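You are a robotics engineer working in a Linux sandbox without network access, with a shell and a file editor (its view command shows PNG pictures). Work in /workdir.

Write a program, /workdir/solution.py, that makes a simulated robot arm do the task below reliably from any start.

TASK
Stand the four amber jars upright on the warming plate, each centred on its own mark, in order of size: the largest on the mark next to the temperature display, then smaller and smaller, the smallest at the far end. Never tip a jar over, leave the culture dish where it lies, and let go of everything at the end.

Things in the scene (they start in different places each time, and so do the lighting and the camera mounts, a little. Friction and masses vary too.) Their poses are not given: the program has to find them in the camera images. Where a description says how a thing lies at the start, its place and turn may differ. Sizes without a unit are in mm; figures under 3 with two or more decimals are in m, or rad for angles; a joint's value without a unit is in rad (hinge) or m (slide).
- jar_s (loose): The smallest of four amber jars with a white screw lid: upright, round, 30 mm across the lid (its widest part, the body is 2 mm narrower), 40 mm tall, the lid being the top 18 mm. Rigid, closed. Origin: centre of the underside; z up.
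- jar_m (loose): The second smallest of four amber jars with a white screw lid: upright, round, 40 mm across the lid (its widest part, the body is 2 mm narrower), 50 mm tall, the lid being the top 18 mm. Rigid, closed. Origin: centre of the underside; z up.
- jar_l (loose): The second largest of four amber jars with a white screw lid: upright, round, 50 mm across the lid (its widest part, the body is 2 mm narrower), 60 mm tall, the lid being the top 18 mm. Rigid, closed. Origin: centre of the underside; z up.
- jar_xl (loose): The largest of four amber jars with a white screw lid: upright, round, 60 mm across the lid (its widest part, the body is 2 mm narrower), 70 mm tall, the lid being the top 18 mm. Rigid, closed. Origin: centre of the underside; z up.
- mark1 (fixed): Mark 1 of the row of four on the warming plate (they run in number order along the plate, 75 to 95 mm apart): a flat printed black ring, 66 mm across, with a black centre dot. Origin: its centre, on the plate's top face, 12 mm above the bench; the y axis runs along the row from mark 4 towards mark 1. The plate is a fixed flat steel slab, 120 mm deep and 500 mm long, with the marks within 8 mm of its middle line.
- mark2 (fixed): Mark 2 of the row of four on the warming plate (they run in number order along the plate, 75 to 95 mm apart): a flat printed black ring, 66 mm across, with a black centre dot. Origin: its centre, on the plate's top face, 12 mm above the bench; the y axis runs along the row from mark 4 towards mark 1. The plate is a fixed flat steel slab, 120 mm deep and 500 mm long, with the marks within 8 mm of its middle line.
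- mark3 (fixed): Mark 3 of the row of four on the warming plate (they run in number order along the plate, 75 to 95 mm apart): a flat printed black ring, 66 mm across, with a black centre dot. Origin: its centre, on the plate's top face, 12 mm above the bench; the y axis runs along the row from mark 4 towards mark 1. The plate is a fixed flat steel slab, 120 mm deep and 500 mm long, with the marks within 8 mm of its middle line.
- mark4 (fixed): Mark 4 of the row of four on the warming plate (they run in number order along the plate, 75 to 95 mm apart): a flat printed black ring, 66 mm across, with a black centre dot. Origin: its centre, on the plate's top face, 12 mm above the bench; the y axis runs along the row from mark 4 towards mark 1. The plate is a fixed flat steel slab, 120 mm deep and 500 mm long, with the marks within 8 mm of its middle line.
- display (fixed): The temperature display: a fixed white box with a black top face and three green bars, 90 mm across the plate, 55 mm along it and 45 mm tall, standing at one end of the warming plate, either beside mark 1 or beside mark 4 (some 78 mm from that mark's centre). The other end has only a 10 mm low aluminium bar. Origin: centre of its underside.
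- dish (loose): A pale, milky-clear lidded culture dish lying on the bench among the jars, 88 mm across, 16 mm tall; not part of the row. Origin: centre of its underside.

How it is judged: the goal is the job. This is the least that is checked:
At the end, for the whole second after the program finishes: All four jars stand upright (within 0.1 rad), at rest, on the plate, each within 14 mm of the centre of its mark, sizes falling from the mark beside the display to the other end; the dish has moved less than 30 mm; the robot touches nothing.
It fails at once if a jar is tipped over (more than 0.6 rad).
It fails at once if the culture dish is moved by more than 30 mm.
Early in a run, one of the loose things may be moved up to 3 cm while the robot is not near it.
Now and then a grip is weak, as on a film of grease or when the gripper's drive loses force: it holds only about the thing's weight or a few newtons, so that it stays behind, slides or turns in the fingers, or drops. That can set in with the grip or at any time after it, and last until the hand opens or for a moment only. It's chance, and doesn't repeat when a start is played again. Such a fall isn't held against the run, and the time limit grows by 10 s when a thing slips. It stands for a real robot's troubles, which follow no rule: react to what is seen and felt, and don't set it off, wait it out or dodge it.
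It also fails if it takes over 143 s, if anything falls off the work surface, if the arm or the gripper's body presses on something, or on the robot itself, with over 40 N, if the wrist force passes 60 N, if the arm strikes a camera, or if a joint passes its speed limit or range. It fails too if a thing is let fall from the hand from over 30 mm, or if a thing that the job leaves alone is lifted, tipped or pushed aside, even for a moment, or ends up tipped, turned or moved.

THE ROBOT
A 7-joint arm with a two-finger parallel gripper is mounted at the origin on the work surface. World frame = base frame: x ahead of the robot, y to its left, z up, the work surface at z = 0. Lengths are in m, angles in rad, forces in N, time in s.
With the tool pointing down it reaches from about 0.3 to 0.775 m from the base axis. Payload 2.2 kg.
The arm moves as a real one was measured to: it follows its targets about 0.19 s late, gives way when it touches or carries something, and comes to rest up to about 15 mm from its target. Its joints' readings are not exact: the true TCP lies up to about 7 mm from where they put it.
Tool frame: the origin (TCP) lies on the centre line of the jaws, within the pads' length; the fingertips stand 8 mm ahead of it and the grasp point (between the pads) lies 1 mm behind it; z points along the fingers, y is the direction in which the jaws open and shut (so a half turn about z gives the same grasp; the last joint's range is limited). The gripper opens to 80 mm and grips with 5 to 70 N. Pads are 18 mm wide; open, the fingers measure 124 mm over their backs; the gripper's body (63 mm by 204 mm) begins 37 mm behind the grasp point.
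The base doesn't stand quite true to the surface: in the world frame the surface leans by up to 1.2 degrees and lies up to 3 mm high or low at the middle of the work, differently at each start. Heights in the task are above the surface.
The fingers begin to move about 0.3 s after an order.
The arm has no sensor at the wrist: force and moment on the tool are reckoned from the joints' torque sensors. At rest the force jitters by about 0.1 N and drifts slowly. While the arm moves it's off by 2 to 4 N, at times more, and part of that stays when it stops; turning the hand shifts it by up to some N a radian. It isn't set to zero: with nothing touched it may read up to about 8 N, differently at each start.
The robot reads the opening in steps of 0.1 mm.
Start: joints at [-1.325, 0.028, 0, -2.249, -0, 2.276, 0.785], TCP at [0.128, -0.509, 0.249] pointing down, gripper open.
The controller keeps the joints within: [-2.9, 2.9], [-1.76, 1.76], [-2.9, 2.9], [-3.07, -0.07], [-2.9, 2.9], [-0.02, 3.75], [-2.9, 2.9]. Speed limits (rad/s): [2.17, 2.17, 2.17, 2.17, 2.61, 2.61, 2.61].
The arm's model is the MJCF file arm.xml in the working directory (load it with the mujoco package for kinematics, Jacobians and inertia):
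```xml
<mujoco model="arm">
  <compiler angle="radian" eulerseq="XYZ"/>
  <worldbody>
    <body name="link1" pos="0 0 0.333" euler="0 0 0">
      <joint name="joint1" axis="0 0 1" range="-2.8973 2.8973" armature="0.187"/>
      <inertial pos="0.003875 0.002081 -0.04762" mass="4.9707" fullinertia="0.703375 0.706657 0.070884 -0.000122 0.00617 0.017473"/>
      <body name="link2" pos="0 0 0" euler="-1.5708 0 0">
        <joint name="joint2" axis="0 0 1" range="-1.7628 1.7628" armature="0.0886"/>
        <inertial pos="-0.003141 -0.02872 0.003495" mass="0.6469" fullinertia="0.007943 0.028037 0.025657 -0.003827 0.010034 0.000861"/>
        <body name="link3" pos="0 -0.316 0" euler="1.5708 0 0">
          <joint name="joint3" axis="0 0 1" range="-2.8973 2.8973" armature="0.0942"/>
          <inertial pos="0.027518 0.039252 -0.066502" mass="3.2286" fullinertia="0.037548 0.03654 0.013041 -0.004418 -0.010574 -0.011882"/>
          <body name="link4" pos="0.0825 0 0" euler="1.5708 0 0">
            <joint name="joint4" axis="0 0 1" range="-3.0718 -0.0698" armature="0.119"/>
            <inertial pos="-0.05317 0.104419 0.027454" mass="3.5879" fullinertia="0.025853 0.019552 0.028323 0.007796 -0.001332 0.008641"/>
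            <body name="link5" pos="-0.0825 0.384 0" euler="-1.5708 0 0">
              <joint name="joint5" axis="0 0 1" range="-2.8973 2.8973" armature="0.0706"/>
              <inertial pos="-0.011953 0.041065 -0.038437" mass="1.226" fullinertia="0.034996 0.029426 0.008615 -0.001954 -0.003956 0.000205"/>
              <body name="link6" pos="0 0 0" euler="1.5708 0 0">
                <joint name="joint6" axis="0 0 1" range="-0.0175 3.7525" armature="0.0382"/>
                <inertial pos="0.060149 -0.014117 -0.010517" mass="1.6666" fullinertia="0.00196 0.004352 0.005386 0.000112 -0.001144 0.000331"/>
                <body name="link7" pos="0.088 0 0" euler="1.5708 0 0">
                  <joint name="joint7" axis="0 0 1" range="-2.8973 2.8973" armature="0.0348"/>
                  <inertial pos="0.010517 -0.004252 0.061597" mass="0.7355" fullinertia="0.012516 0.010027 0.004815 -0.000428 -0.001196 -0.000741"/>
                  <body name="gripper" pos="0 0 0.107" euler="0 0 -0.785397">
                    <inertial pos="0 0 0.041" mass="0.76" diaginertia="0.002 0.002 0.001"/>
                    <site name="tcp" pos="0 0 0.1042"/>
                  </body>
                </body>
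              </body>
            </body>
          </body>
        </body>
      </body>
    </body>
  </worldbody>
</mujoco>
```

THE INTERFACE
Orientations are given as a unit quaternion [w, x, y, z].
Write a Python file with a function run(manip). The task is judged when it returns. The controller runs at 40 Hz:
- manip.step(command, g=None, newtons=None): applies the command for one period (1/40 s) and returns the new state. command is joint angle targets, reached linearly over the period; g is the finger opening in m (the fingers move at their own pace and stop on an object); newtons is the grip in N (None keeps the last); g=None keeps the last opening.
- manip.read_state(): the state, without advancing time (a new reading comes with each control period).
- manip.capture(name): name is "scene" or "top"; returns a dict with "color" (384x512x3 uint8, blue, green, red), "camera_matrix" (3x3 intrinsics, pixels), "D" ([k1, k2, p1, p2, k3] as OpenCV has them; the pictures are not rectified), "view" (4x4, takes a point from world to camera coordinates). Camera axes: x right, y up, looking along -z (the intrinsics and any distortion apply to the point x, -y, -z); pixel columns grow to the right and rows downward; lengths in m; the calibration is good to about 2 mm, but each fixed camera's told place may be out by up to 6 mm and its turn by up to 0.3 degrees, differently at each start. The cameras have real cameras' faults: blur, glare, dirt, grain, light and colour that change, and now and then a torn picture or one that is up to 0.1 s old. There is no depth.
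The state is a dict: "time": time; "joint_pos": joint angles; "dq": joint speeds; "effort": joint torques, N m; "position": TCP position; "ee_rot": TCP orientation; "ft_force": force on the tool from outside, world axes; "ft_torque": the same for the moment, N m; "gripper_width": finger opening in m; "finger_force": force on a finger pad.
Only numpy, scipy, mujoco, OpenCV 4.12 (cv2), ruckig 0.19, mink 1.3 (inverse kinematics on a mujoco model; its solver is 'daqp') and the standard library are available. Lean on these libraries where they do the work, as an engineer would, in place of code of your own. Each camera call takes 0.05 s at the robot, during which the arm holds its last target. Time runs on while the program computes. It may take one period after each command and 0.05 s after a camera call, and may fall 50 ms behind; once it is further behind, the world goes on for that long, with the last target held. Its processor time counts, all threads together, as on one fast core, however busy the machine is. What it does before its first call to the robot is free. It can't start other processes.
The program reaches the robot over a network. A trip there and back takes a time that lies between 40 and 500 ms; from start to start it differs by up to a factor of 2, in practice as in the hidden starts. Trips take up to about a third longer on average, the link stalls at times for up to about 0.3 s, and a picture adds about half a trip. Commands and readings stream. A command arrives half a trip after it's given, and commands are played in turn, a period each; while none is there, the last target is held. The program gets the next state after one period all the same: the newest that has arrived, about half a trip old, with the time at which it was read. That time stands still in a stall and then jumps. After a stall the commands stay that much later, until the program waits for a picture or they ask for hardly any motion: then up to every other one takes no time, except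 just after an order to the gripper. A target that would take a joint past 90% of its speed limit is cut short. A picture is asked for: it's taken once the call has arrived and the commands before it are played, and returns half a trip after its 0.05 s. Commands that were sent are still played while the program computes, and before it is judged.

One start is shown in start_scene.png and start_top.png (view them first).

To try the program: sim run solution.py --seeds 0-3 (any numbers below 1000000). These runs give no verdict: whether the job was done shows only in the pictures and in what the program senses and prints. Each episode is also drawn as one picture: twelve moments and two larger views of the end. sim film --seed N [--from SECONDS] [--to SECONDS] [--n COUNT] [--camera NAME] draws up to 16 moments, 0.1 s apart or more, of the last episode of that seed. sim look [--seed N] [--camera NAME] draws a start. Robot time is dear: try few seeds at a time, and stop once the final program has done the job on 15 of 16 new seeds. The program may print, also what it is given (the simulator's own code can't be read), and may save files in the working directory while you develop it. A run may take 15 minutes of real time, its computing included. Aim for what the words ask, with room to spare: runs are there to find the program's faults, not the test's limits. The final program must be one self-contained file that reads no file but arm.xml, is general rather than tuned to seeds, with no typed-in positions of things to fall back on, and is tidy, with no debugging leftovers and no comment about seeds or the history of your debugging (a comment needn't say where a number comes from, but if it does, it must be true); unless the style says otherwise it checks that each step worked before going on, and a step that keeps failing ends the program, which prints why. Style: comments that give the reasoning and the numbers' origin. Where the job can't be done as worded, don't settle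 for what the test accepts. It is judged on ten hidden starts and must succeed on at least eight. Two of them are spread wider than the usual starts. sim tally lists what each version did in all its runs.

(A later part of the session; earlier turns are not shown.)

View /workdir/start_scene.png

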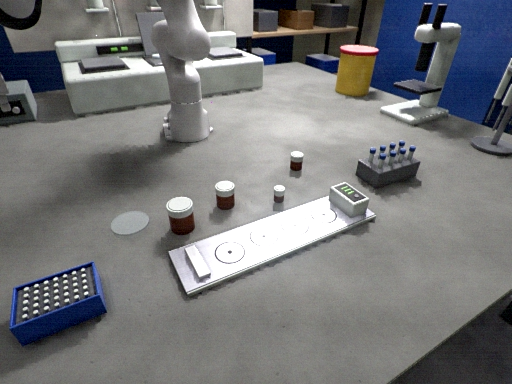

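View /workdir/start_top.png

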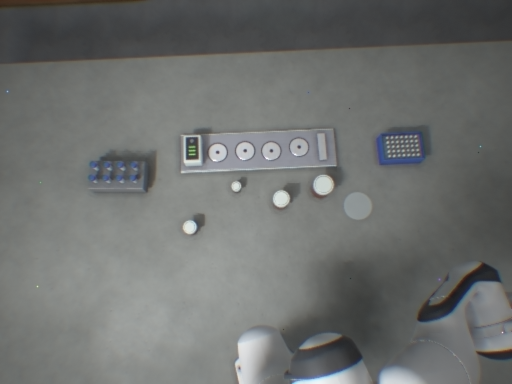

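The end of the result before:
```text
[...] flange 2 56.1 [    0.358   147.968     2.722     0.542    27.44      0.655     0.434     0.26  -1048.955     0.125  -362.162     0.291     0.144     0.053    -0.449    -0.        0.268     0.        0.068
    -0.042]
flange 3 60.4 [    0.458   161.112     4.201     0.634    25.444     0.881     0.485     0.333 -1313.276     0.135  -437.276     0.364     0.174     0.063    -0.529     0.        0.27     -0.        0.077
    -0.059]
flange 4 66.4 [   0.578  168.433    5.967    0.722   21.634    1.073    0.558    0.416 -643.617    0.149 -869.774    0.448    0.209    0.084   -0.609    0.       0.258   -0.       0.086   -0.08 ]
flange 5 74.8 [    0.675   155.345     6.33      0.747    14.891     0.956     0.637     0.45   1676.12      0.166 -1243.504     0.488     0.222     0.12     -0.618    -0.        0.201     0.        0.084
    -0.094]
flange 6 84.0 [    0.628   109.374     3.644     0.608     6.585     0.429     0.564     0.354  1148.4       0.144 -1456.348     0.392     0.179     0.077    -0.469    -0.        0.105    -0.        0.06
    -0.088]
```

```bash
cd /workdir; cat > exp2.py <<'E'
import pickle, time, numpy as np, mujoco, mink, ruckig
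from scipy.spatial.transform import Rotation as R
DT=.025
def rot(yaw): return R.from_euler('z',yaw)*R.from_euler('x',np.pi)
class Arm:
    def __init__(s,manip):
        m=mujoco.MjModel.from_xml_path('arm.xml')
        s.cfg=mink.Configuration(m)
        s.ft=mink.FrameTask('tcp','site',1.0,0.5,lm_damping=1e-4)
        s.pt=mink.PostureTask(m,cost=np.array([0,0,.05,0,0,0,0])); s.pt.set_target(np.zeros(7))
        s.manip=manip; s.state=manip.read_state(); s.cfg.update(s.state['joint_pos'])
        M=R.from_quat(s.state['ee_rot'],scalar_first=True).as_matrix()
        s.ref=np.r_[s.state['position'],np.arctan2(M[1,0],M[0,0])]; s.trim=np.zeros(6); s.still=np.zeros(4); s.g=None; s.log=[]
    def err(s):
        return np.r_[s.ref[:3]-s.state['position'],(rot(s.ref[3])*R.from_quat(s.state['ee_rot'],scalar_first=True).inv()).as_rotvec()]
    def step(s,ref):
        v=(ref-s.ref)/DT; s.ref=ref.copy()
        s.still=np.where(abs(v)>1e-6,0,s.still+DT); s.still[:2]=s.still[:2].min()
        on=(s.still>.3)[[0,1,2,0,0,3]]
        e=s.err(); lim=np.r_[[.006]*3,[.03]*3]
        s.trim=np.where(on,s.trim+2.0*DT*np.clip(e,-lim,lim),s.trim*.97)
        c=ref+.12*v
        q=(R.from_rotvec(s.trim[3:])*rot(c[3])).as_quat(scalar_first=True)
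        s.ft.set_target(mink.SE3(np.r_[q,c[:3]+s.trim[:3]]))
        for _ in range(2): s.cfg.integrate_inplace(mink.solve_ik(s.cfg,[s.ft,s.pt],1.0,'daqp',1e-6),1.0)
        s.state=s.manip.step(s.cfg.q.copy(),s.g); s.log.append((s.state,s.cfg.q.copy(),ref.copy(),s.trim.copy(),s.err()))
    def go(s,goal,v=.4,a=.8):
        a0=s.ref.copy();goal=np.array(goal,float);L=max(np.linalg.norm(goal[:3]-a0[:3]),abs(goal[3]-a0[3])*.25)
        i=ruckig.InputParameter(1);i.current_position=[0];i.target_position=[L];i.max_velocity=[v];i.max_acceleration=[a];i.max_jerk=[a*4]
        tr=ruckig.Trajectory(1);ruckig.Ruckig(1).calculate(i,tr)
        for t in np.arange(DT,tr.duration+DT,DT): s.step(a0+(goal-a0)*tr.at_time(min(t,tr.duration))[0][0]/L)
    def hold(s,T):
        for _ in range(int(T*40)): s.step(s.ref)
def run(manip):
    a=Arm(manip);pics=[]
    def pic():
        pics.append(([manip.capture('scene') for _ in range(3)],manip.read_state()))
    cam=np.linalg.inv(manip.capture('scene')['view'])[:3,3]
    def face(x,y): return np.arctan2(cam[1]-y,cam[0]-x)
    for x,y,z in((.42,-.25,.13),(.7,-.2,.3),(.45,.25,.13),(.62,-.05,.13)):
        a.go([x,y,z,face(x,y)]);a.hold(1.5);pic()
        if z>.2:
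            a.g=0;a.hold(1.5);pic();a.g=.08;a.hold(1.5)
        elif y!=-.05: a.go([x,y,.09,face(x,y)],.08,.3);a.hold(1);a.go([x,y,z,face(x,y)],.08,.3)
    a.g=0
    a.go([.62,-.05,.04,a.ref[3]],.08,.3);a.hold(.6)
    f0=a.state['ft_force'][2]
    for i in range(100):
        a.step(a.ref-[0,0,.0005,0])
        if a.state['ft_force'][2]-f0>5:break
    print(a.state['position'])
    a.go([.62,-.05,.13,a.ref[3]],.1,.4);a.hold(.5)
    pickle.dump((a.log,pics),open('/workdir/data/e2.pkl','wb'))
E
sim run exp2.py --seeds 15; cat > p2.py <<'E'
import pickle,cv2,numpy as np
from scipy.spatial.transform import Rotation as R
np.set_printoptions(linewidth=200,suppress=True,precision=3)
log,pics=pickle.load(open('data/e2.pkl','rb'))
for s,q,ref,trim,e in log[::6]: print(round(s['time'],2),ref,(e*1e3).round(1),(trim*1e3).round(0),s['ft_force'].round(1))
ims=[]
for cs,s in pics:
    c=cs[0];im=np.mean([x['color'] for x in cs],0).astype('u1')
    M=R.from_quat(s['ee_rot'],scalar_first=True).as_matrix();w=s['gripper_width']/2
    P=np.array([[x,sg*(w+y),z] for sg in(-1,1) for x in(-.009,.009) for y in (0,.008) for z in(-.010,.008)])@M.T+s['position']
    X=(P@c['view'][:3,:3].T+c['view'][:3,3])*[1,-1,-1]
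    uv=cv2.projectPoints(X,np.zeros(3),np.zeros(3),c['camera_matrix'],np.array(c['D']))[0][:,0]
    o=uv.mean(0).round().astype(int)-[45,30]
    im=cv2.resize(im[o[1]:o[1]+50,o[0]:o[0]+90],None,fx=10,fy=10,interpolation=cv2.INTER_CUBIC)
    for p in uv: cv2.circle(im,tuple(((p-o+.5)*10).astype(int)),2,(0,0,255),-1)
    ims.append(im)
ims.append(ims[0]*0)
cv2.imwrite('pics/z.png',np.vstack([np.hstack(ims[i:i+2]) for i in range(0,6,2)]))
E
python p2.py
```

View /workdir/pics/z.png

```text
seed 15: ran (31.82 s)
  peaks (forces smoothed over 0.04 s; joint_speed as a share of its limit): {'wrist_N': 6.82, 'joint_speed': 0.67}
  printed:
    [ 0.61889938 -0.0497594   0.0207117 ]
seed 15 drawn, picture: /workdir/pics/film_18_15.png
1 run
0.13 [ 0.128 -0.508  0.248 -1.325] [ 0.   0.  -0.  -3.2 -0.8  0. ] [0. 0. 0. 0. 0. 0.] [ 0.4 -0.9  0.1]
0.28 [ 0.13  -0.507  0.247 -1.317] [ 2.1  1.8 -0.8 -3.3 -0.9  8. ] [0. 0. 0. 0. 0. 0.] [ 0.3 -1.3  0.3]
0.43 [ 0.141 -0.497  0.242 -1.274] [12.4  9.9 -3.7 -6.6 -1.8 48.9] [0. 0. 0. 0. 0. 0.] [-0.  -2.   0.2]
0.59 [ 0.164 -0.476  0.233 -1.182] [ 25.9  22.8  -7.1 -16.6  -5.5 104.5] [0. 0. 0. 0. 0. 0.] [-1.1 -2.3  2.9]
0.74 [ 0.2   -0.444  0.219 -1.042] [ 34.6  35.8  -8.6 -21.2  -9.1 149.3] [0. 0. 0. 0. 0. 0.] [-3.2 -2.9  2.8]
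0.89 [ 0.242 -0.407  0.202 -0.876] [ 34.6  40.2  -8.5 -21.9 -12.4 167.8] [0. 0. 0. 0. 0. 0.] [-3.5 -2.2  2.1]
1.03 [ 0.285 -0.369  0.184 -0.708] [ 32.1  38.1  -8.9 -19.9 -14.8 175.8] [0. 0. 0. 0. 0. 0.] [-1.2 -0.9  2.1]
1.19 [ 0.328 -0.331  0.167 -0.54 ] [ 30.6  30.7 -11.5 -14.6 -14.1 167.7] [0. 0. 0. 0. 0. 0.] [-2.8 -1.4  3.1]
1.33 [ 0.368 -0.296  0.151 -0.385] [ 33.3  27.7 -15.8  -9.3 -10.8 165.7] [0. 0. 0. 0. 0. 0.] [-3.3 -1.1 -0.2]
1.49 [ 0.398 -0.27   0.139 -0.269] [ 24.3  13.3 -11.9  -6.5  -8.3 115.8] [0. 0. 0. 0. 0. 0.] [-1.3 -2.   3.8]
1.64 [ 0.414 -0.255  0.132 -0.204] [ 13.5  -1.6  -5.   -7.5 -10.2  64.3] [0. 0. 0. 0. 0. 0.] [-3.9 -1.5 -0.1]
1.78 [ 0.42  -0.25   0.13  -0.184] [  3.9 -10.1   0.7  -8.8 -12.5  23.8] [0. 0. 0. 0. 0. 0.] [-1.3 -0.   3.5]
1.93 [ 0.42  -0.25   0.13  -0.182] [  0.1 -10.8   3.3  -9.7 -13.9   7.1] [0. 0. 0. 0. 0. 0.] [-2.8 -1.   3.3]
2.09 [ 0.42  -0.25   0.13  -0.182] [  0.8  -8.2   3.   -8.7 -13.3   9.1] [0. 0. 0. 0. 0. 0.] [-2.9  0.1  2.7]
2.24 [ 0.42  -0.25   0.13  -0.182] [  1.5  -6.9   3.   -8.6 -13.3  10.7] [ 0. -1.  0. -1. -1.  1.] [-3.   0.4  3.3]
2.39 [ 0.42  -0.25   0.13  -0.182] [  1.5  -6.9   3.   -8.5 -13.2  10.6] [ 1. -2.  1. -3. -5.  4.] [-2.8  0.3  3.1]
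2.53 [ 0.42  -0.25   0.13  -0.182] [  1.1  -6.3   2.6  -7.8 -11.9   8.6] [ 1. -4.  2. -6. -9.  7.] [-2.9 -0.5  2.7]
2.69 [ 0.42  -0.25   0.13  -0.182] [ 0.5 -4.6  1.8 -5.7 -8.2  5.7] [  1.  -6.   3.  -8. -12.   9.] [-2.5 -0.2  0.9]
2.84 [ 0.42  -0.25   0.13  -0.182] [ 0.2 -2.6  1.1 -3.7 -4.6  3.2] [  1.  -7.   3.  -9. -14.  11.] [-2.2 -1.   1.8]
2.99 [ 0.42  -0.25   0.13  -0.182] [ 0.  -1.   0.5 -2.1 -1.9  1.5] [  1.  -8.   3. -10. -15.  12.] [-2.1 -0.3  1.8]
3.13 [ 0.42  -0.25   0.13  -0.182] [-0.1 -0.1  0.2 -1.1 -0.3  0.4] [  1.  -8.   4. -11. -16.  12.] [-1.8 -0.8  1.3]
3.29 [ 0.42  -0.25   0.13  -0.182] [-0.2  0.3  0.1 -0.6  0.6 -0.2] [  1.  -8.   4. -11. -16.  12.] [-1.6 -0.4  0.7]
3.87 [ 0.42  -0.25   0.13  -0.182] [-0.2  0.4 -0.  -0.4  0.9 -0.4] [  1.  -8.   3. -11. -15.  12.] [-1.9 -0.4  0.7]
4.02 [ 0.42  -0.25   0.128 -0.182] [-0.2  0.4 -1.6 -0.4  0.9 -0.4] [  1.  -8.   3. -11. -15.  12.] [-2.  -0.4  0.7]
4.17 [ 0.42  -0.25   0.122 -0.182] [-0.4  0.5 -8.2  0.2  1.9 -0.4] [  1.  -7.   2. -11. -15.  12.] [-2.  -0.3  0.6]
4.32 [ 0.42  -0.25   0.111 -0.182] [ -1.1   0.9 -15.5   1.9   4.9  -0.4] [  1.  -7.   2. -11. -14.  11.] [-3.4 -1.3  2.3]
4.46 [ 0.42  -0.25   0.1   -0.182] [ -1.2   0.9 -16.3   2.1   5.5  -0.4] [  1.  -7.   2. -11. -12.  11.] [-4.  -1.7  3.6]
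4.61 [ 0.42  -0.25   0.092 -0.182] [-0.2  0.3 -9.5  0.3  2.7 -0.3] [  0.  -7.   1. -10. -11.  11.] [-3.6 -1.6  2.2]
4.76 [ 0.42  -0.25   0.09  -0.182] [ 1.1 -0.5 -0.8 -2.  -0.9 -0.3] [  0.  -7.   1. -10. -11.  11.] [-1.  -0.5  0.8]
4.92 [ 0.42  -0.25   0.09  -0.182] [ 1.8 -0.9  2.6 -3.3 -3.1 -0.3] [  1.  -7.   1. -11. -11.  11.] [-0.8  0.1  1.2]
5.06 [ 0.42  -0.25   0.09  -0.182] [ 1.1 -0.5  2.1 -2.5 -1.7 -0.3] [  1.  -7.   1. -12. -12.  11.] [-0.9 -0.2  1.6]
5.22 [ 0.42  -0.25   0.09  -0.182] [ 0.4 -0.1  1.6 -1.8 -0.4 -0.3] [  2.  -7.   1. -13. -12.  11.] [-0.6 -0.7  1.9]
5.37 [ 0.42  -0.25   0.09  -0.182] [ 0.2  0.   1.5 -1.5 -0.  -0.3] [  2.  -7.   1. -13. -12.  11.] [-0.9 -0.7  1.6]
5.52 [ 0.42  -0.25   0.09  -0.182] [-0.   0.1  1.3 -1.3  0.4 -0.3] [  2.  -7.   2. -14. -12.  11.] [-1.1 -0.7  1.7]
5.67 [ 0.42  -0.25   0.09  -0.182] [-0.2  0.2  1.2 -1.1  0.7 -0.3] [  2.  -7.   2. -14. -12.  11.] [-1.1 -0.2  1.5]
5.82 [ 0.42  -0.25   0.09  -0.182] [-0.3  0.3  1.1 -0.9  1.  -0.3] [  2.  -7.   3. -14. -12.  11.] [-1.7 -0.3  1.5]
5.96 [ 0.42  -0.25   0.09  -0.182] [-0.4  0.4  1.4 -0.8  1.1 -0.3] [  1.  -7.   2. -15. -12.  10.] [-1.6 -0.6  1.5]
6.11 [ 0.42  -0.25   0.094 -0.182] [-0.4  0.4  5.2 -0.8  1.2 -0.3] [  1.  -7.   2. -15. -11.  10.] [-1.8 -0.7  1.5]
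6.27 [ 0.42  -0.25   0.103 -0.182] [-1.3  0.9 13.7  0.2  2.9 -0.3] [  1.  -7.   2. -15. -11.  10.] [-1.8  0.3  1.1]
6.42 [ 0.42  -0.25   0.115 -0.182] [-3.8  2.4 20.   5.7 12.1 -0.3] [  0.  -6.   1. -14.  -9.  10.] [-1.8  0.5 -0.5]
6.57 [ 0.42  -0.25   0.125 -0.182] [-5.3  3.3 18.9  8.7 16.8 -0.3] [ -1.  -5.   1. -12.  -5.  10.] [-0.9 -0.6 -0. ]
6.57 [ 0.42  -0.25   0.129 -0.182] [-5.3  3.3 23.4  8.7 16.8 -0.3] [ -2.  -4.   1. -10.   1.  10.] [-0.9 -0.6 -0. ]
6.86 [ 0.42  -0.25   0.13  -0.182] [-5.6  3.6  4.5  8.9 16.7 -0.4] [-4. -3.  1. -7.  6. 10.] [-2.2  0.4  1.5]
7.02 [ 0.422 -0.25   0.131 -0.184] [-3.8  3.7  4.4  8.3 15.7 -1.7] [-3. -3.  1. -6.  5.  8.] [-1.8 -0.3  2.5]
7.17 [ 0.432 -0.248  0.137 -0.193] [  7.9   4.9  11.6   5.9  11.5 -11.4] [-3. -2.  1. -5.  4.  7.] [-0.7 -2.   2.7]
7.32 [ 0.457 -0.243  0.153 -0.217] [ 34.7   8.6  28.    3.4   7.2 -34.4] [-2. -2.  0. -4.  3.  6.] [-1.7 -2.   2.6]
7.47 [ 0.498 -0.236  0.177 -0.253] [ 74.7  15.5  52.1   2.4   5.4 -71.4] [-2. -2.  0. -3.  3.  5.] [-2.4 -2.   2.5]
7.62 [ 0.547 -0.227  0.207 -0.298] [ 112.7   22.2   73.8    1.1    3.3 -105.6] [-2. -1.  0. -3.  2.  4.] [-4.4 -1.1  1. ]
7.76 [ 0.597 -0.218  0.238 -0.344] [ 134.7   24.6   82.4    2.1    5.2 -125.6] [-1. -1.  0. -2.  2.  3.] [-4.5 -2.1 -0.8]
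7.92 [ 0.643 -0.21   0.266 -0.385] [ 132.6   20.6   73.1    4.5   10.7 -125.4] [-1. -1.  0. -2.  2.  3.] [-2.7 -1.9  1.7]
8.07 [ 0.677 -0.204  0.286 -0.416] [ 114.2   14.    56.4    5.4   15.  -110.6] [-1. -1.  0. -2.  1.  2.] [-2.3 -1.5  1.7]
8.21 [ 0.695 -0.201  0.297 -0.432] [ 85.5   7.2  37.2   4.3  15.3 -84.4] [-1. -1.  0. -1.  1.  2.] [-2.8 -0.6  2.5]
8.37 [ 0.7   -0.2    0.3   -0.437] [ 45.9   0.   14.6   2.3  13.3 -48.9] [-1. -1.  0. -1.  1.  2.] [-2.2 -1.1  2.6]
8.52 [ 0.7   -0.2    0.3   -0.437] [ 17.8  -3.9   2.6   0.6  10.4 -24.9] [-1. -0.  0. -1.  1.  1.] [-1.2 -1.   2.2]
8.67 [ 0.7   -0.2    0.3   -0.437] [  3.8  -3.7   1.1  -0.2   8.7 -14.2] [-0. -0.  0. -1.  1.  1.] [-2.8 -0.1  2.3]
8.82 [ 0.7   -0.2    0.3   -0.437] [  0.7  -2.7   4.6  -0.8   6.8 -13. ] [-0. -1.  1. -1.  2. -1.] [-2.6 -0.3  2.3]
8.97 [ 0.7   -0.2    0.3   -0.437] [  0.7  -2.7   5.7  -1.2   5.4 -13. ] [-0. -2.  2. -1.  3. -5.] [-2.5 -0.   3. ]
9.12 [ 0.7   -0.2    0.3   -0.437] [  0.7  -2.7   5.3  -1.1   5.5 -11.9] [ 0. -2.  4. -1.  5. -9.] [-2.  -0.1  2.7]
9.27 [ 0.7   -0.2    0.3   -0.437] [ 0.8 -2.5  3.8 -1.3  4.2 -8.9] [  0.  -3.   5.  -2.   7. -12.] [-1.7 -0.5  2.2]
9.41 [ 0.7   -0.2    0.3   -0.437] [ 1.  -2.   1.5 -1.3  2.9 -5.4] [  1.  -4.   6.  -2.   8. -14.] [-2.6 -0.7  1.5]
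9.57 [ 0.7   -0.2    0.3   -0.437] [ 1.1 -1.4 -0.7 -1.4  1.7 -1.8] [  1.  -4.   6.  -3.   8. -15.] [-1.8 -0.2  1.2]
9.72 [ 0.7   -0.2    0.3   -0.437] [ 0.9 -0.8 -1.9 -1.6  0.8  0.7] [  1.  -5.   6.  -3.   9. -15.] [-2.9 -0.4  0.4]
9.87 [ 0.7   -0.2    0.3   -0.437] [ 0.5 -0.2 -2.1 -1.8  0.2  2.3] [  2.  -5.   5.  -4.   9. -15.] [-3.6  0.1  0.5]
10.53 [ 0.7   -0.2    0.3   -0.437] [-0.5  0.4 -0.2 -2.1 -1.   3. ] [  2.  -5.   5.  -4.   9. -14.] [-3.2  1.   2.5]
10.68 [ 0.7   -0.2    0.3   -0.437] [-0.6  0.4 -0.3 -2.  -0.9  3. ] [  1.  -5.   5.  -5.   9. -13.] [-3.   0.9  2.3]
10.82 [ 0.7   -0.2    0.3   -0.437] [-0.6  0.4 -0.3 -2.  -0.9  3. ] [  1.  -5.   5.  -5.   8. -12.] [-3.1  1.   2.3]
10.94 [ 0.7   -0.2    0.3   -0.437] [-0.6  0.4 -0.3 -2.  -0.9  3. ] [  1.  -5.   5.  -6.   8. -12.] [-3.1  1.   2.4]
11.12 [ 0.7   -0.2    0.3   -0.437] [-0.6  0.4 -0.3 -2.  -0.9  3. ] [  1.  -4.   4.  -6.   8. -11.] [-3.2  1.   2.4]
11.28 [ 0.7   -0.2    0.3   -0.437] [-0.6  0.4 -0.3 -2.  -0.9  3. ] [  1.  -4.   4.  -7.   8. -10.] [-3.   0.9  2.4]
11.43 [ 0.7   -0.2    0.3   -0.437] [-0.6  0.4 -0.3 -2.  -0.9  3. ] [ 1. -4.  4. -8.  7. -9.] [-3.2  0.9  2.4]
11.57 [ 0.7   -0.2    0.3   -0.437] [-0.6  0.4 -0.3 -2.  -0.9  3. ] [ 0. -4.  4. -8.  7. -8.] [-3.1  0.8  2.4]
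11.72 [ 0.7   -0.2    0.3   -0.437] [-0.6  0.4 -0.3 -2.  -0.9  3. ] [ 0. -4.  4. -9.  7. -7.] [-3.1  0.9  2.4]
11.88 [ 0.7   -0.2    0.3   -0.437] [-0.6  0.4 -0.3 -2.  -0.9  3. ] [  0.  -4.   4. -10.   7.  -6.] [-3.   0.8  2.4]
12.58 [ 0.7   -0.2    0.3   -0.437] [-0.6  0.4 -0.3 -2.  -0.9  3. ] [ -0.  -4.   4. -10.   6.  -5.] [-3.   0.7  2.5]
12.73 [ 0.7   -0.2    0.3   -0.437] [-0.6  0.4 -0.3 -2.  -0.9  3. ] [ -0.  -4.   4. -11.   6.  -4.] [-3.   0.6  2.5]
12.88 [ 0.7   -0.2    0.3   -0.437] [-0.6  0.4 -0.3 -2.  -0.9  3. ] [ -0.  -4.   4. -11.   6.  -4.] [-3.2  0.6  2.5]
13.03 [ 0.7   -0.2    0.3   -0.437] [-0.6  0.4 -0.3 -2.  -0.9  3. ] [ -1.  -3.   4. -12.   6.  -3.] [-3.1  0.7  2.4]
13.18 [ 0.7   -0.2    0.3   -0.437] [-0.5  0.4 -0.3 -1.9 -0.9  2.9] [ -1.  -3.   4. -13.   5.  -2.] [-2.9  0.6  2.6]
13.33 [ 0.7   -0.2    0.3   -0.437] [-0.5  0.5 -0.3 -1.5 -1.   2.8] [ -1.  -3.   4. -13.   5.  -1.] [-3.1  0.4  2.3]
13.48 [ 0.7   -0.2    0.3   -0.437] [-0.5  0.6 -0.3 -1.1 -1.1  2.7] [ -1.  -3.   3. -13.   5.  -0.] [-2.8  0.7  2.3]
13.62 [ 0.7   -0.2    0.3   -0.437] [-0.5  0.6 -0.3 -0.8 -1.2  2.6] [ -1.  -3.   3. -14.   4.   1.] [-3.1  0.6  2.5]
13.78 [ 0.7   -0.2    0.3   -0.437] [-0.5  0.7 -0.3 -0.6 -1.3  2.5] [ -1.  -3.   3. -14.   4.   1.] [-3.3  0.6  2.1]
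13.93 [ 0.7   -0.2    0.3   -0.437] [-0.5  0.7 -0.3 -0.4 -1.3  2.5] [ -2.  -2.   3. -14.   4.   2.] [-3.3  0.6  2.1]
14.08 [ 0.7   -0.2    0.3   -0.437] [-0.4  0.7 -0.2 -0.5 -1.6  2.4] [ -2.  -2.   3. -13.   3.   3.] [-3.3  0.6  2. ]
14.23 [ 0.698 -0.196  0.299 -0.44 ] [-2.2  4.2 -1.2 -0.6 -2.1 -0.3] [ -1.  -2.   2. -11.   3.   2.] [-3.5  0.4  2. ]
14.38 [ 0.69  -0.181  0.293 -0.452] [ -9.6  18.   -4.6  -2.   -6.8 -13.4] [-1. -1.  2. -9.  2.  2.] [-2.  -1.2  2.5]
14.53 [ 0.673 -0.152  0.282 -0.475] [-23.   37.3  -7.2  -3.1 -10.8 -30.2] [-1. -1.  2. -8.  2.  1.] [-2.  -1.9  3.5]
14.68 [ 0.649 -0.108  0.265 -0.509] [-37.7  50.8  -9.4  -2.8 -11.5 -41.8] [-1. -1.  1. -6.  2.  1.] [-2.1 -3.4  3.3]
14.83 [ 0.622 -0.059  0.247 -0.548] [-46.1  51.1 -10.4  -2.6 -14.4 -47.8] [-1. -1.  1. -5.  1.  1.] [ 0.4 -2.5  3.2]
14.98 [ 0.594 -0.009  0.228 -0.588] [-45.3  42.5  -9.5  -2.1 -19.7 -50.3] [-1. -1.  1. -4.  1.  1.] [ 0.2 -2.2  1. ]
15.13 [ 0.566  0.041  0.209 -0.627] [-40.5  37.1  -8.8  -0.5 -24.  -51.9] [-0. -1.  1. -4.  1.  1.] [-2.1 -2.   1.1]
15.28 [ 0.539  0.091  0.19  -0.666] [-37.5  39.5  -9.6   1.5 -26.  -53.8] [-0. -0.  1. -3.  1.  1.] [-0.5 -1.5  2.7]
15.43 [ 0.511  0.14   0.171 -0.706] [-32.1  37.7  -8.5   4.1 -26.3 -50.9] [-0. -0.  1. -3.  1.  0.] [-0.7 -2.7  3.3]
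15.57 [ 0.485  0.187  0.154 -0.742] [-29.1  37.7  -8.5   6.4 -25.5 -50.5] [-0. -0.  0. -2.  1.  0.] [-1.2 -2.2  1.3]
15.73 [ 0.465  0.222  0.141 -0.77 ] [-16.5  23.3  -5.3   8.6 -23.3 -40.1] [-0. -0.  0. -2.  0.  0.] [-2.1 -1.1  0.3]
15.88 [ 0.454  0.243  0.133 -0.786] [ -3.3   7.9  -2.8   9.7 -20.8 -30.1] [-0. -0.  0. -1.  0.  0.] [-2.7  0.1  1. ]
16.03 [ 0.45   0.249  0.13  -0.792] [  5.1  -3.2   0.8  10.4 -20.  -19.5] [-0. -0.  0. -1.  0.  0.] [-2.2 -1.2  2. ]
16.18 [ 0.45   0.25   0.13  -0.792] [  6.3  -4.9   2.7  10.8 -20.1 -13.3] [-0. -0.  0. -1.  0.  0.] [-1.3 -0.4  2.1]
16.33 [ 0.45   0.25   0.13  -0.792] [  4.6  -2.2   2.6  11.2 -19.5  -7.4] [-0. -0.  0. -1.  0.  0.] [-1.6 -0.   2. ]
16.48 [ 0.45   0.25   0.13  -0.792] [  3.8  -0.7   2.6  11.2 -19.4  -4. ] [ 0. -0.  0. -0. -1. -0.] [-3.3  0.1  1.3]
16.63 [ 0.45   0.25   0.13  -0.792] [  3.7  -0.7   2.6  11.1 -19.2  -3.8] [ 1. -0.  1.  3. -7. -1.] [-3.3  0.1  1.4]
16.78 [ 0.45   0.25   0.13  -0.792] [  2.9  -1.1   2.3   9.1 -15.7  -3.8] [  2.  -1.   2.   6. -12.  -2.] [-2.7 -0.5  1.7]
16.93 [ 0.45   0.25   0.13  -0.792] [  1.6  -1.3   1.8   6.2 -10.6  -3.1] [  3.  -1.   2.   9. -16.  -3.] [-2.1 -2.   1.4]
17.08 [ 0.45   0.25   0.13  -0.792] [ 0.3 -1.2  1.3  3.6 -6.  -1.6] [  3.  -1.   3.  10. -19.  -4.] [-2.6 -1.3  1. ]
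17.23 [ 0.45   0.25   0.13  -0.792] [-0.7 -1.   1.   1.8 -2.7 -0.2] [  3.  -2.   3.  11. -20.  -5.] [-2.1 -1.2  0.7]
17.38 [ 0.45   0.25   0.13  -0.792] [-1.4 -0.8  0.8  0.8 -0.9  0.7] [  3.  -2.   4.  12. -21.  -4.] [-2.5 -1.4  0.3]
17.52 [ 0.45   0.25   0.13  -0.792] [-1.6 -0.8  0.7  0.3 -0.   1. ] [  3.  -2.   4.  12. -21.  -4.] [-2.6 -1.6  0.5]
18.11 [ 0.45   0.25   0.13  -0.792] [-1.2 -0.5  1.2  0.3 -0.1  1.1] [  2.  -2.   4.  12. -21.  -4.] [-2.3 -0.9  1. ]
18.26 [ 0.45   0.25   0.129 -0.792] [-1.2 -0.5  0.2  0.3 -0.1  1.1] [  2.  -3.   3.  12. -21.  -4.] [-2.3 -1.   1. ]
18.41 [ 0.45   0.25   0.123 -0.792] [-0.9 -0.3 -5.1 -0.1  0.7  1.1] [  1.  -3.   3.  12. -21.  -3.] [-1.8 -0.9  0.8]
18.57 [ 0.45   0.25   0.113 -0.792] [  0.6   0.5 -12.7  -1.8   3.6   1.1] [  1.  -3.   2.  12. -20.  -3.] [-1.1  0.1  2.6]
18.71 [ 0.45   0.25   0.101 -0.792] [  2.2   1.4 -15.8  -2.8   5.3   1.1] [  2.  -2.   2.  11. -19.  -3.] [-1.4 -1.1  2.2]
18.87 [ 0.45   0.25   0.093 -0.792] [  3.2   1.9 -10.3  -2.1   3.9   1.1] [  2.  -2.   2.  10. -17.  -2.] [ 0.  -1.   3.8]
19.02 [ 0.45   0.25   0.09  -0.792] [ 4.5  2.6 -1.5 -0.4  0.6  1.1] [  4.  -1.   1.  10. -17.  -2.] [-2.5 -0.7  2.2]
19.17 [ 0.45   0.25   0.09  -0.792] [ 5.   2.8  3.   1.1 -2.3  1.1] [  5.  -0.   1.  10. -17.  -2.] [-2.4 -0.9  1.5]
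19.31 [ 0.45   0.25   0.09  -0.792] [ 3.1  1.8  1.8 -0.8  1.1  1.1] [  6.   0.   1.  10. -17.  -1.] [-4.4 -0.4  1.3]
19.46 [ 0.45   0.25   0.09  -0.792] [ 1.1  0.7  0.4 -2.9  4.9  1.1] [  7.   1.   1.   9. -16.  -1.] [-3.7  0.4  1.8]
19.62 [ 0.45   0.25   0.09  -0.792] [ 0.   0.1 -0.2 -3.9  6.7  1.1] [  7.   1.   1.   8. -15.  -1.] [-3.6  0.   1.7]
19.76 [ 0.45   0.25   0.09  -0.792] [-0.5 -0.2 -0.  -4.1  7.   1.1] [  7.   1.   1.   7. -12.  -0.] [-3.2 -0.1  1.9]
19.92 [ 0.45   0.25   0.09  -0.792] [-0.8 -0.4  0.3 -4.   6.9  1.1] [  7.   1.   1.   6. -10.  -0.] [-3.   0.3  1.6]
20.07 [ 0.45   0.25   0.09  -0.792] [-1.  -0.5  0.5 -3.9  6.8  1.1] [ 7.  1.  1.  5. -8.  0.] [-2.7  0.4  1.4]
20.22 [ 0.45   0.25   0.09  -0.792] [-1.  -0.5  0.8 -3.9  6.7  1.1] [ 6.  0.  1.  4. -6.  1.] [-2.7  0.5  1.6]
20.37 [ 0.45   0.25   0.093 -0.792] [-1.  -0.5  3.7 -3.9  6.7  1.1] [ 6.  0.  1.  2. -4.  1.] [-2.8  0.4  1.6]
20.52 [ 0.45   0.25   0.102 -0.792] [-1.7 -0.9 11.7 -4.6  7.9  1.1] [ 6.  0.  1.  1. -2.  1.] [-2.  -0.3  1.8]
20.67 [ 0.45   0.25   0.113 -0.792] [-3.3 -1.8 20.3 -3.4  5.9  1.1] [ 5. -0.  1. -0.  0.  2.] [-3.2 -2.1  0.7]
20.82 [ 0.45   0.25   0.123 -0.792] [-4.8 -2.6 21.3 -1.5  2.6  1.1] [ 4. -1.  0. -1.  1.  2.] [-0.4 -1.9 -0.1]
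20.97 [ 0.45   0.25   0.129 -0.792] [-5.3 -2.8 14.  -1.   1.9  1.1] [ 2. -2.  0. -1.  2.  2.] [-4.5 -2.5  0.1]
21.11 [ 0.45   0.25   0.13  -0.792] [-5.5 -2.9  6.4 -1.4  2.9  1.1] [ 1. -3.  0. -2.  3.  3.] [-1.7 -1.  -0.1]
21.27 [ 0.451  0.249  0.13  -0.792] [-4.4 -3.4  5.  -1.1  2.3  1.6] [ 0. -2.  0. -1.  3.  2.] [-1.  -1.6  1. ]
21.42 [ 0.455  0.24   0.13  -0.787] [  2.5 -11.    6.6   1.2  -1.7   6.6] [ 0. -2.  0. -1.  2.  2.] [-0.7 -2.   2.1]
21.57 [ 0.469  0.217  0.13  -0.774] [ 13.5 -29.2   7.    1.7  -2.6  18.7] [ 0. -2.  2. -1.  2.  2.] [-1.5  0.   2.3]
21.71 [ 0.491  0.178  0.13  -0.752] [ 25.  -47.5   7.    1.9  -2.4  28.8] [ 0. -1.  4. -1.  1.  1.] [-2.6  2.4  1.3]
21.87 [ 0.519  0.128  0.13  -0.725] [ 30.2 -52.    4.4   0.5   2.8  35.9] [ 0. -1.  5. -1.  1.  1.] [-4.2  3.6  1. ]
22.02 [ 0.549  0.076  0.13  -0.696] [ 31.2 -47.5  -2.2   0.    8.4  40.3] [ 0. -1.  6. -1.  1.  1.] [-3.6 -1.3  2.7]
22.16 [ 0.577  0.026  0.13  -0.668] [ 34.6 -47.6  -6.5   0.7  11.5  47.3] [ 0. -1.  5. -0.  1.  1.] [-2.3 -1.3  3.3]
22.32 [ 0.6   -0.014  0.13  -0.646] [ 30.5 -38.   -8.1   2.1  12.6  39.8] [ 0. -1.  3. -0.  1.  1.] [-1.2 -0.3  1.8]
22.47 [ 0.614 -0.039  0.13  -0.632] [ 20.8 -19.9  -6.7   3.4  12.5  30.8] [ 0. -1.  1. -0.  1.  1.] [-3.7  1.   3.7]
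22.62 [ 0.619 -0.049  0.13  -0.627] [10.2 -1.2 -2.5  4.2 11.  22.4] [ 0. -0. -0. -0.  0.  0.] [-2.7 -0.8  1.8]
22.77 [ 0.62  -0.05   0.13  -0.626] [ 3.2  6.9  2.1  4.4  9.6 16.3] [ 0. -0. -1. -0.  0.  0.] [-4.1 -0.7  1.8]
22.91 [ 0.62  -0.05   0.13  -0.626] [ 2.2  4.8  4.8  3.4  7.2 12.5] [ 0. -0.  0. -0.  0.  0.] [-2.9 -1.3  2.9]
23.07 [ 0.62  -0.05   0.13  -0.626] [2.  1.8 5.  3.1 7.  7.8] [ 0. -0.  2. -0.  0.  0.] [-2.2 -0.5  2.7]
23.22 [ 0.62  -0.05   0.13  -0.626] [1.9 1.2 4.9 3.1 7.2 6.8] [1. 0. 3. 1. 2. 2.] [-2.1 -1.2  2.7]
23.37 [ 0.62  -0.05   0.13  -0.626] [1.5 1.3 4.4 3.1 6.9 6.8] [1. 1. 5. 2. 5. 4.] [-2.6 -0.8  1.6]
23.51 [ 0.62  -0.05   0.13  -0.626] [0.9 1.3 3.3 3.  5.1 6.8] [2. 1. 6. 3. 6. 7.] [-2.6 -1.1  1. ]
23.66 [ 0.62  -0.05   0.13  -0.626] [0.2 1.2 1.9 2.8 3.2 6.6] [2. 1. 7. 3. 8. 9.] [-2.5 -1.2  0.6]
23.81 [ 0.62  -0.05   0.13  -0.626] [-0.4  0.8  0.9  2.6  1.5  5.9] [ 2.  2.  7.  4.  8. 10.] [-1.5 -1.  -0.3]
23.97 [ 0.62  -0.05   0.13  -0.626] [-0.7  0.4  0.2  2.5  0.2  4.8] [ 2.  2.  7.  5.  9. 12.] [-1.9 -1.4 -0.3]
24.11 [ 0.62  -0.05   0.13  -0.626] [-0.8  0.1  0.   2.4 -0.5  3.2] [ 1.  2.  7.  6.  9. 13.] [-1.6 -1.1 -0.4]
24.26 [ 0.62  -0.05   0.13  -0.626] [-0.7  0.1  0.   2.4 -0.8  1.4] [ 1.  2.  7.  7.  8. 14.] [-1.9 -0.9 -0.3]
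24.87 [ 0.62  -0.05   0.129 -0.626] [-0.7  0.1 -0.6  2.4 -0.9 -1.3] [ 1.  2.  6.  7.  8. 14.] [-2.2 -0.8 -0.5]
25.02 [ 0.62  -0.05   0.125 -0.626] [-0.7  0.1 -5.3  2.4 -0.9 -1.4] [ 1.  2.  5.  8.  8. 13.] [-2.1 -0.9 -0.5]
25.18 [ 0.62  -0.05   0.115 -0.626] [ -0.3   0.1 -13.9   2.2  -3.2  -1.5] [ 0.  2.  4.  9.  8. 13.] [-0.9 -0.4  1.8]
25.32 [ 0.62  -0.05   0.103 -0.626] [  2.6  -0.2 -17.2   1.2 -16.7  -1.7] [ 1.  2.  4.  9.  5. 13.] [-2.3 -1.2  1.5]
25.48 [ 0.62  -0.05   0.091 -0.626] [  4.2  -0.3 -15.2   0.6 -23.4  -1.9] [ 2.  2.  3.  9. -1. 12.] [-0.2 -1.6  2.9]
25.62 [ 0.62  -0.05   0.079 -0.626] [  4.3  -0.3 -12.7   0.8 -21.3  -2.1] [ 3.  2.  2. 10. -8. 11.] [-2.7 -1.   1.8]
25.77 [ 0.62  -0.05   0.067 -0.626] [  4.   -0.3 -11.6   1.3 -15.7  -2.4] [  4.   2.   2.  10. -14.  11.] [-1.7 -0.4  2.5]
25.92 [ 0.62  -0.05   0.055 -0.626] [  3.9  -0.3 -12.4   1.8 -10.3  -2.5] [  5.   2.   2.  10. -18.  10.] [-2.4 -1.   3.5]
26.07 [ 0.62  -0.05   0.045 -0.626] [  3.8  -0.3 -10.    2.2  -5.4  -2.7] [  7.   2.   1.  11. -20.   9.] [-1.6  0.3  2. ]
26.23 [ 0.62  -0.05   0.041 -0.626] [ 3.2 -0.2 -4.6  2.3 -3.9 -2.8] [  8.   2.   1.  12. -22.   8.] [-2.6  1.1  1.5]
26.38 [ 0.62  -0.05   0.04  -0.626] [ 1.9 -0.1  0.3  2.5 -2.1 -2.8] [  8.   1.   1.  12. -23.   8.] [-1.8  0.4  1.8]
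26.52 [ 0.62  -0.05   0.04  -0.626] [ 0.4 -0.   1.6  2.4 -0.6 -2.5] [  9.   1.   1.  13. -23.   7.] [-1.9 -0.4  1.7]
26.68 [ 0.62  -0.05   0.04  -0.626] [-1.5  0.1  0.3  2.   3.2 -1.5] [  9.   1.   1.  14. -23.   6.] [-1.6 -1.   2. ]
26.82 [ 0.62  -0.05   0.04  -0.626] [-2.2  0.1 -0.2  1.4  4.6 -0.7] [  8.   1.   1.  14. -21.   6.] [-0.9 -0.5  2.3]
26.97 [ 0.62  -0.05   0.04  -0.626] [-2.2  0.1 -0.2  0.7  4.7 -0.1] [  7.   2.   1.  15. -20.   6.] [-0.9 -0.5  2.1]
27.12 [ 0.62  -0.05   0.037 -0.626] [-2.2  0.  -3.2  0.3  4.8  0.3] [  7.   2.   1.  15. -19.   6.] [-1.  -0.6  2.2]
27.27 [ 0.62  -0.05   0.034 -0.626] [-1.9 -0.  -5.5 -0.1  3.6  0.4] [  6.   2.   0.  15. -17.   6.] [-0.7 -0.1  2.4]
27.42 [ 0.62  -0.05   0.031 -0.626] [-0.5 -0.1 -5.4 -0.7 -1.   0.4] [  6.   2.   0.  15. -17.   6.] [-0.3  0.7  2.7]
27.57 [ 0.62  -0.05   0.028 -0.626] [ 0.7 -0.2 -4.4 -0.9 -3.8  0.2] [  6.   1.   0.  15. -17.   6.] [-1.6  0.9  3.8]
27.69 [ 0.62  -0.05   0.025 -0.626] [ 1.3 -0.3 -4.8 -0.9 -4.5  0.1] [  6.   1.   0.  14. -19.   6.] [-1.7  1.2  3.6]
27.88 [ 0.62  -0.05   0.022 -0.626] [ 1.7 -0.3 -4.2 -0.8 -4.  -0.1] [  6.   1.   0.  14. -20.   6.] [-2.6  0.   3.5]
28.02 [ 0.62  -0.05   0.019 -0.626] [ 1.6 -0.3 -4.7 -0.7 -3.1 -0.1] [  7.   1.   0.  14. -21.   6.] [-1.  -0.3  4.4]
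28.18 [ 0.62  -0.05   0.016 -0.626] [ 1.2 -0.2 -5.1 -0.6 -1.8 -0.2] [  7.   1.   0.  14. -22.   6.] [-1.4  0.2  3. ]
28.32 [ 0.62  -0.05   0.016 -0.626] [ 0.5 -0.2 -4.8 -0.5 -0.  -0.9] [  8.   1.   0.  13. -22.   6.] [-4.4 -0.5  7.7]
28.48 [ 0.62  -0.05   0.021 -0.626] [ 0.4 -0.2  0.3 -0.5 -0.  -1.3] [  8.   1.   0.  13. -22.   5.] [-5.2 -0.6  8.2]
28.62 [ 0.62  -0.05   0.033 -0.626] [ 0.4 -0.2 12.3 -0.5  0.  -1.3] [  8.   1.   0.  13. -22.   5.] [-6.  -0.4  7.8]
28.77 [ 0.62  -0.05   0.048 -0.626] [-0.7 -0.1 26.3 -0.3  2.3 -1.3] [  8.   1.   0.  13. -22.   5.] [-2.  -0.7  1.8]
28.93 [ 0.62  -0.05   0.063 -0.626] [-5.9  0.3 34.4  0.7 15.9 -1.3] [  7.   1.   0.  13. -20.   4.] [-1.8 -1.4 -0.7]
29.07 [ 0.62  -0.05   0.078 -0.626] [-10.4   0.6  35.2   1.5  27.   -1.4] [  5.   1.   0.  13. -13.   4.] [-2.9 -0.8 -0.2]
29.22 [ 0.62  -0.05   0.093 -0.626] [-12.8   0.8  34.2   1.4  28.1  -1.4] [ 4.  1.  0. 14. -5.  3.] [-3.4 -1.7  1.4]
29.38 [ 0.62  -0.05   0.108 -0.626] [-13.3   0.8  32.    0.8  23.3  -1.4] [ 2.  1.  0. 14.  3.  3.] [-2.7 -2.7  1. ]
29.52 [ 0.62  -0.05   0.121 -0.626] [-11.8   0.6  30.5  -0.   15.1  -1.4] [-0.  2.  0. 14.  9.  3.] [-1.5 -0.6  1.9]
29.68 [ 0.62  -0.05   0.129 -0.626] [-10.    0.4  22.9  -0.9   6.6  -1.5] [-2.  2.  0. 14. 12.  2.] [-2.2 -1.6  2.1]
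29.82 [ 0.62  -0.05   0.13  -0.626] [-8.3  0.2 10.8 -1.6  0.6 -1.5] [-4.  2.  0. 14. 14.  2.] [-1.5 -0.6  2.8]
29.98 [ 0.62  -0.05   0.13  -0.626] [-6.   0.   4.3 -1.9 -2.1 -1.5] [-5.  2.  0. 13. 13.  1.] [-1.1 -0.   2.5]
30.12 [ 0.62  -0.05   0.13  -0.626] [-3.  -0.2  5.7 -2.3 -7.2 -1.5] [-7.  2.  0. 13. 12.  1.] [-1.6 -0.6  2.7]
30.27 [ 0.62  -0.05   0.13  -0.626] [ -0.1  -0.4   8.3  -2.8 -13.9  -1.5] [-7.  2.  2. 12.  9.  0.] [0. 1. 3.]
```

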